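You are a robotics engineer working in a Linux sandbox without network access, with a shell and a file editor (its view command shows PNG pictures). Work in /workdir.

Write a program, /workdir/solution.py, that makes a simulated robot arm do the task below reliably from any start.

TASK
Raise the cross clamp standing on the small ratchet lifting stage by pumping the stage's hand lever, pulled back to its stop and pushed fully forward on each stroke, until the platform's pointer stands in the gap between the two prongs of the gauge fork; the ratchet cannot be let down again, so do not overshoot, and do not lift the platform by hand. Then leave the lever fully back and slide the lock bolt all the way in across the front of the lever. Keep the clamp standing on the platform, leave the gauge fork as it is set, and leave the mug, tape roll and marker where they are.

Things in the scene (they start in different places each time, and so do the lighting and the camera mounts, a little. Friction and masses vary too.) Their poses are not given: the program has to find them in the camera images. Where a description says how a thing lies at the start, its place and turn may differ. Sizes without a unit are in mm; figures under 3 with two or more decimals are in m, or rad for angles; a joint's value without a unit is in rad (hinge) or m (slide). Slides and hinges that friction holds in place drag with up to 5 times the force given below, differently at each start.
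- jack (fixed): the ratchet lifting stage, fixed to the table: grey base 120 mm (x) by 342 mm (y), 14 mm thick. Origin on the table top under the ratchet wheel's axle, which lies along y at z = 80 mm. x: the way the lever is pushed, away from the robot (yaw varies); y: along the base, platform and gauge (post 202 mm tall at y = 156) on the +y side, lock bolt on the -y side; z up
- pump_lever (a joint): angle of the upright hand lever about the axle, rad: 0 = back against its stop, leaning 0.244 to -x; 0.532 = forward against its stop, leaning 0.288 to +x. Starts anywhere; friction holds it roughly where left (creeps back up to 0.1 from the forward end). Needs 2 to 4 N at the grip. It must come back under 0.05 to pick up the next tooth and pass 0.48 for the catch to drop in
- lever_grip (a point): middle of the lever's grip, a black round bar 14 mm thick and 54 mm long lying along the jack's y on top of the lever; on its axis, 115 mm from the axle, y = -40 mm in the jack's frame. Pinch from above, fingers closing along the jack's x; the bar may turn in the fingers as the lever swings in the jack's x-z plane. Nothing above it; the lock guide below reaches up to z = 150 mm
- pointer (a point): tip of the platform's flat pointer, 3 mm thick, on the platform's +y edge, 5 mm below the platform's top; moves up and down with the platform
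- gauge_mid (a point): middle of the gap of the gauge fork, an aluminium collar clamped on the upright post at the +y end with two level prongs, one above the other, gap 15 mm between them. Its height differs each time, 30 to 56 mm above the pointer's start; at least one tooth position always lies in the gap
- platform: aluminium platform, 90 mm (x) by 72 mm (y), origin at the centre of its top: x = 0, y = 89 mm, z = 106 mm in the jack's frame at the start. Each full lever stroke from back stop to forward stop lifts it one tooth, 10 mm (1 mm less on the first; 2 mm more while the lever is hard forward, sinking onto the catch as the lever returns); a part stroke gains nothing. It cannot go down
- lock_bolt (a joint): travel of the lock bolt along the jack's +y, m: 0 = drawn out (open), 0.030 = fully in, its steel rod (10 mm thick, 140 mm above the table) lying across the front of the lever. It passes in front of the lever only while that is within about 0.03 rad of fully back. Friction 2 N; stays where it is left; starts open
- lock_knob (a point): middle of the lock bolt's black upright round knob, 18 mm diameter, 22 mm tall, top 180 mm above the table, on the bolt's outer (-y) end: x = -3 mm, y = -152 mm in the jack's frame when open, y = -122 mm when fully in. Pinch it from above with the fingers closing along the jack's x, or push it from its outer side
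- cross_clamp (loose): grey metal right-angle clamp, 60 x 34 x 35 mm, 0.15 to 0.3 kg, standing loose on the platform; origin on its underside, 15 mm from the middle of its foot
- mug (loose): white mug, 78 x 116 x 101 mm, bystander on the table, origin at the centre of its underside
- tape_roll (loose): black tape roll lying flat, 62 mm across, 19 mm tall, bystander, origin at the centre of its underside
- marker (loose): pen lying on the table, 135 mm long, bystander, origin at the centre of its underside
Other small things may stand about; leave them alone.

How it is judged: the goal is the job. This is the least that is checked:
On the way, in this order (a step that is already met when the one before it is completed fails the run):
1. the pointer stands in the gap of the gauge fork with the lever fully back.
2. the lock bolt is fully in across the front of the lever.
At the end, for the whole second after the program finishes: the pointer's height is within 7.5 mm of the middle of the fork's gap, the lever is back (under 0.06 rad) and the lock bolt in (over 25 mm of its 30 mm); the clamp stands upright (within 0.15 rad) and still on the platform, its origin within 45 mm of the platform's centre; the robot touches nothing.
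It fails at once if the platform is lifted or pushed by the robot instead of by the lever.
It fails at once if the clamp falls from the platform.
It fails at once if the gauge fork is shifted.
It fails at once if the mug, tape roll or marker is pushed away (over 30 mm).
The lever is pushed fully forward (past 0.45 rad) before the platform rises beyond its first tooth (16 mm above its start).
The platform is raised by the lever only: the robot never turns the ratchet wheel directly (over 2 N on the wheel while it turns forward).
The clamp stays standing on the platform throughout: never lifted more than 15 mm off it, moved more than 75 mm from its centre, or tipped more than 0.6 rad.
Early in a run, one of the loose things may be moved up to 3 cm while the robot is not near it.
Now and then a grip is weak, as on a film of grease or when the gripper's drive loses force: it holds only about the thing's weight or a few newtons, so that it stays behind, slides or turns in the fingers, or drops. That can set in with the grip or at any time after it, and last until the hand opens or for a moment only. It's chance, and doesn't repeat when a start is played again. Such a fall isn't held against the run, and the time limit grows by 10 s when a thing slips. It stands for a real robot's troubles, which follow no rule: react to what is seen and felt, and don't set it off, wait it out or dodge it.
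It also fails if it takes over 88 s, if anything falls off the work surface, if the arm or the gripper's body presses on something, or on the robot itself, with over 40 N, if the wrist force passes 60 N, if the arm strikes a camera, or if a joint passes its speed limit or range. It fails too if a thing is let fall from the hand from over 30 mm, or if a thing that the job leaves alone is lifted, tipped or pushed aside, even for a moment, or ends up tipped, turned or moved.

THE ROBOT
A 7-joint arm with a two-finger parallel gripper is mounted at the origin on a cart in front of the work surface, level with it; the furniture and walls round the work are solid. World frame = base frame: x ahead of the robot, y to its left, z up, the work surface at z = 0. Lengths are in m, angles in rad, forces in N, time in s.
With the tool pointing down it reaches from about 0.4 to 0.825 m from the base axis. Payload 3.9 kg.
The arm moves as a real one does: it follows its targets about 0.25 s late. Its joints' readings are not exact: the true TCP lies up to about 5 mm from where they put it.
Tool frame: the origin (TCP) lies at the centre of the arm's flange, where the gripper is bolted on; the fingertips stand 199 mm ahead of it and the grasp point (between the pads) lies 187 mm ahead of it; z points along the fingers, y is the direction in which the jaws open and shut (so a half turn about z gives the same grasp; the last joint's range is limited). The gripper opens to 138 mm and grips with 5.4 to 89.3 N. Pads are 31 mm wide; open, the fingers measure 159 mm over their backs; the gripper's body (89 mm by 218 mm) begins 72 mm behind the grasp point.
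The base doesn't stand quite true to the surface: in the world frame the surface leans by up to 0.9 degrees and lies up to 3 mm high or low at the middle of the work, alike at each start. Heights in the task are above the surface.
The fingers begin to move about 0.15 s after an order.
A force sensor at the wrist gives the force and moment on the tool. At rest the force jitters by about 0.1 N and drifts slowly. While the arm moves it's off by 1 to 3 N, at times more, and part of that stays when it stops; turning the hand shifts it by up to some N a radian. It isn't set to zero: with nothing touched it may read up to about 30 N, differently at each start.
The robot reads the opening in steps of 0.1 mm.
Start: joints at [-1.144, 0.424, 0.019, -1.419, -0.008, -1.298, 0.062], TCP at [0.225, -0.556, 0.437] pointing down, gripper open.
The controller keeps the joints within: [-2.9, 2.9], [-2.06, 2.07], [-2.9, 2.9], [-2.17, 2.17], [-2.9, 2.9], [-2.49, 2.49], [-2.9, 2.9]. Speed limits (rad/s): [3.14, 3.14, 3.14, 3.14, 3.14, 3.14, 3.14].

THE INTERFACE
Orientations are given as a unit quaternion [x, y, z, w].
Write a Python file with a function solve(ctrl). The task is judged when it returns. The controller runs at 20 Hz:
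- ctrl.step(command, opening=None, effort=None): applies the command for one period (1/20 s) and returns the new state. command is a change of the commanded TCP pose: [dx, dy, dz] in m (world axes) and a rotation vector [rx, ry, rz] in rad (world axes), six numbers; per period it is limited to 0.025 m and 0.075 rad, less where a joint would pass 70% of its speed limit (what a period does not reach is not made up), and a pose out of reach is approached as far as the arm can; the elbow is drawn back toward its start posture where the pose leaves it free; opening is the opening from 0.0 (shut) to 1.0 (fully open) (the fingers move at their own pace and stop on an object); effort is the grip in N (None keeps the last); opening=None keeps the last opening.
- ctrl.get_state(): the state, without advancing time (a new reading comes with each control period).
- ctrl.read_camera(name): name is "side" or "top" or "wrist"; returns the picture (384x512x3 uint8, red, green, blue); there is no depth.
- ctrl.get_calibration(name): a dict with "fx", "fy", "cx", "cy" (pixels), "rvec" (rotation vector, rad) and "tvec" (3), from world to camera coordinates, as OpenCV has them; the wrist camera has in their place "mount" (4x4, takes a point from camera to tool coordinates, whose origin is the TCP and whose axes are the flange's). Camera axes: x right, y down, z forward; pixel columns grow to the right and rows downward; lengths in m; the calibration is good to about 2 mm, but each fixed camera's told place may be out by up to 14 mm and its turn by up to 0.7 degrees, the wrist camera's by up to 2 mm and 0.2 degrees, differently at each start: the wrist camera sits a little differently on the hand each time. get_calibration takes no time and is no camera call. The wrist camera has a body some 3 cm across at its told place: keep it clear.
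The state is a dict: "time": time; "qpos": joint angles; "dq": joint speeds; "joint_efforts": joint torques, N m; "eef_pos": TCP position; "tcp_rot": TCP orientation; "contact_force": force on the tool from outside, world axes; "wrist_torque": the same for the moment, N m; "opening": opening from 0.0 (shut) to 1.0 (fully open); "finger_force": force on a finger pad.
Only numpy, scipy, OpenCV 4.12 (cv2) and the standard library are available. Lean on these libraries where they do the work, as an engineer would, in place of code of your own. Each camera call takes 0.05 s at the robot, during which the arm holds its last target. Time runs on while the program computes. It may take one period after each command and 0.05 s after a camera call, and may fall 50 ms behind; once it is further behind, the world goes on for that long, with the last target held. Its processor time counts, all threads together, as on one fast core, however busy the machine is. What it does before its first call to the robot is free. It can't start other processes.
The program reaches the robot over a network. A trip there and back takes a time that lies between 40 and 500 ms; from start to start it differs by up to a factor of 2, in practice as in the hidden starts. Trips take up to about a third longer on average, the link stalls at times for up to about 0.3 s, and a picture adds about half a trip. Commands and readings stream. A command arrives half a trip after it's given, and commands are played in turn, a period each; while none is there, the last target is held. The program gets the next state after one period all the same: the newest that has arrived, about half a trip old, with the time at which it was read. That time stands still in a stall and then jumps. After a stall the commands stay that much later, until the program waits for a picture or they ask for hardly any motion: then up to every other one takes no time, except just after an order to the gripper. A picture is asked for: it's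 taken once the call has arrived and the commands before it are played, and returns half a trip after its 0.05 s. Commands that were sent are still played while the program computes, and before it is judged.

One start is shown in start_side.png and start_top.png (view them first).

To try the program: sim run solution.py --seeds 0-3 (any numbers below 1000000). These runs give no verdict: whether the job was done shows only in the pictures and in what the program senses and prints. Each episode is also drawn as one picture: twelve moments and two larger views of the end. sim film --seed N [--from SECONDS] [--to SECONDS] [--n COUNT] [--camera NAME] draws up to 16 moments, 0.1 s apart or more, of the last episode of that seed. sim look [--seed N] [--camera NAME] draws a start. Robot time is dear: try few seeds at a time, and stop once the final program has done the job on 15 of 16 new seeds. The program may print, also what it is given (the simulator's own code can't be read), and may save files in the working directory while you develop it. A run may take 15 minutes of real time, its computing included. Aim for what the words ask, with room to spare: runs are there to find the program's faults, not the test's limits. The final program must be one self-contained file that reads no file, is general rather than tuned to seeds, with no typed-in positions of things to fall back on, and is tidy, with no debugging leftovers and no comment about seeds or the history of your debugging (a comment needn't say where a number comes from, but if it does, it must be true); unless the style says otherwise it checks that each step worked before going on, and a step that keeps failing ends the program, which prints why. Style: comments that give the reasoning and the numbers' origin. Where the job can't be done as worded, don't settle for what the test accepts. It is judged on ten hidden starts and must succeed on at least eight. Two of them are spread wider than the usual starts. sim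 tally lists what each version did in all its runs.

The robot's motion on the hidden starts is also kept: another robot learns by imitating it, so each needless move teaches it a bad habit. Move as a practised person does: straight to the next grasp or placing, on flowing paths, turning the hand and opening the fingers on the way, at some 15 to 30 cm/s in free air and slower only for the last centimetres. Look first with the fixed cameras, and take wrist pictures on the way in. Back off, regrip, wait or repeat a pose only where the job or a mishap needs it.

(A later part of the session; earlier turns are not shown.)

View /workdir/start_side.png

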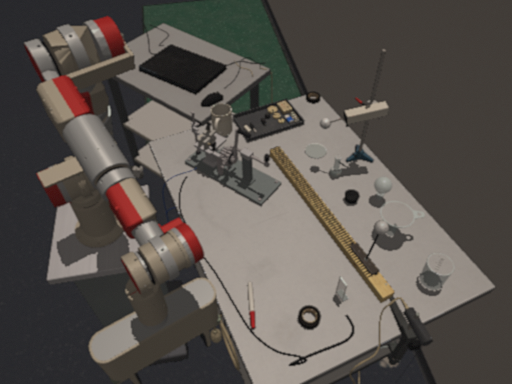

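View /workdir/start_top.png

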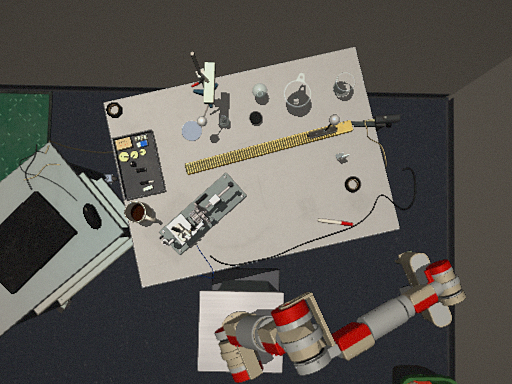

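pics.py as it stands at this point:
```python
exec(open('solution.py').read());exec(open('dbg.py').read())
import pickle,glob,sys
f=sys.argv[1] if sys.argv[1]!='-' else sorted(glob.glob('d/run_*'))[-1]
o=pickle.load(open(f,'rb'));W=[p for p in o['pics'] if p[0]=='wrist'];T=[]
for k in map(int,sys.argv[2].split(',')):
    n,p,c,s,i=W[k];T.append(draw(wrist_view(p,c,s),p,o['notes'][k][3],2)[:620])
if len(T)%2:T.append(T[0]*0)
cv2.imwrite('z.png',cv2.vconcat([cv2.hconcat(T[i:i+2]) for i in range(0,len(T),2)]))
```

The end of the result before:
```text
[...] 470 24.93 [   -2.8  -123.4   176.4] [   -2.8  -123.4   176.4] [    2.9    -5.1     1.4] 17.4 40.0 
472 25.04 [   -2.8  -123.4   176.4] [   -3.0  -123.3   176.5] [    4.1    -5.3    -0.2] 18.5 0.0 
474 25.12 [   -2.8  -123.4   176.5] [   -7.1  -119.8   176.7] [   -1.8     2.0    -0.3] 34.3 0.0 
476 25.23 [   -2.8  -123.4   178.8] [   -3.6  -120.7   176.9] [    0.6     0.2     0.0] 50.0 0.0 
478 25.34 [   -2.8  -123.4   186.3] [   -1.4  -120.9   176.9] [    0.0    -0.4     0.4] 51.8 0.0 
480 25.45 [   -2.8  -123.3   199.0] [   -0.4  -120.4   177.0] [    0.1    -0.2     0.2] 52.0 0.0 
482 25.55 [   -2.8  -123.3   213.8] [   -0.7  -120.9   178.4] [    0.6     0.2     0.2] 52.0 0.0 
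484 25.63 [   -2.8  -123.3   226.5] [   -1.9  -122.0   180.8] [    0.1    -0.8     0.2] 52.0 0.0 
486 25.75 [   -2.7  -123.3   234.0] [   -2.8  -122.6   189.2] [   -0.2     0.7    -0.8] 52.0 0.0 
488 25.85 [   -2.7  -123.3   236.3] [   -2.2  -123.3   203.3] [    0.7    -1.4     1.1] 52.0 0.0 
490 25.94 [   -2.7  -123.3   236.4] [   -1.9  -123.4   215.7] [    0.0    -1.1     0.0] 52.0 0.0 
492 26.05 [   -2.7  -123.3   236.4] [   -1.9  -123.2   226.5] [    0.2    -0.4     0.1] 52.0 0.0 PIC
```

View /workdir/pics/film_5_3.png

```bash
cd /workdir; python3 pics.py - 0,1,2,3
```

View /workdir/z.png

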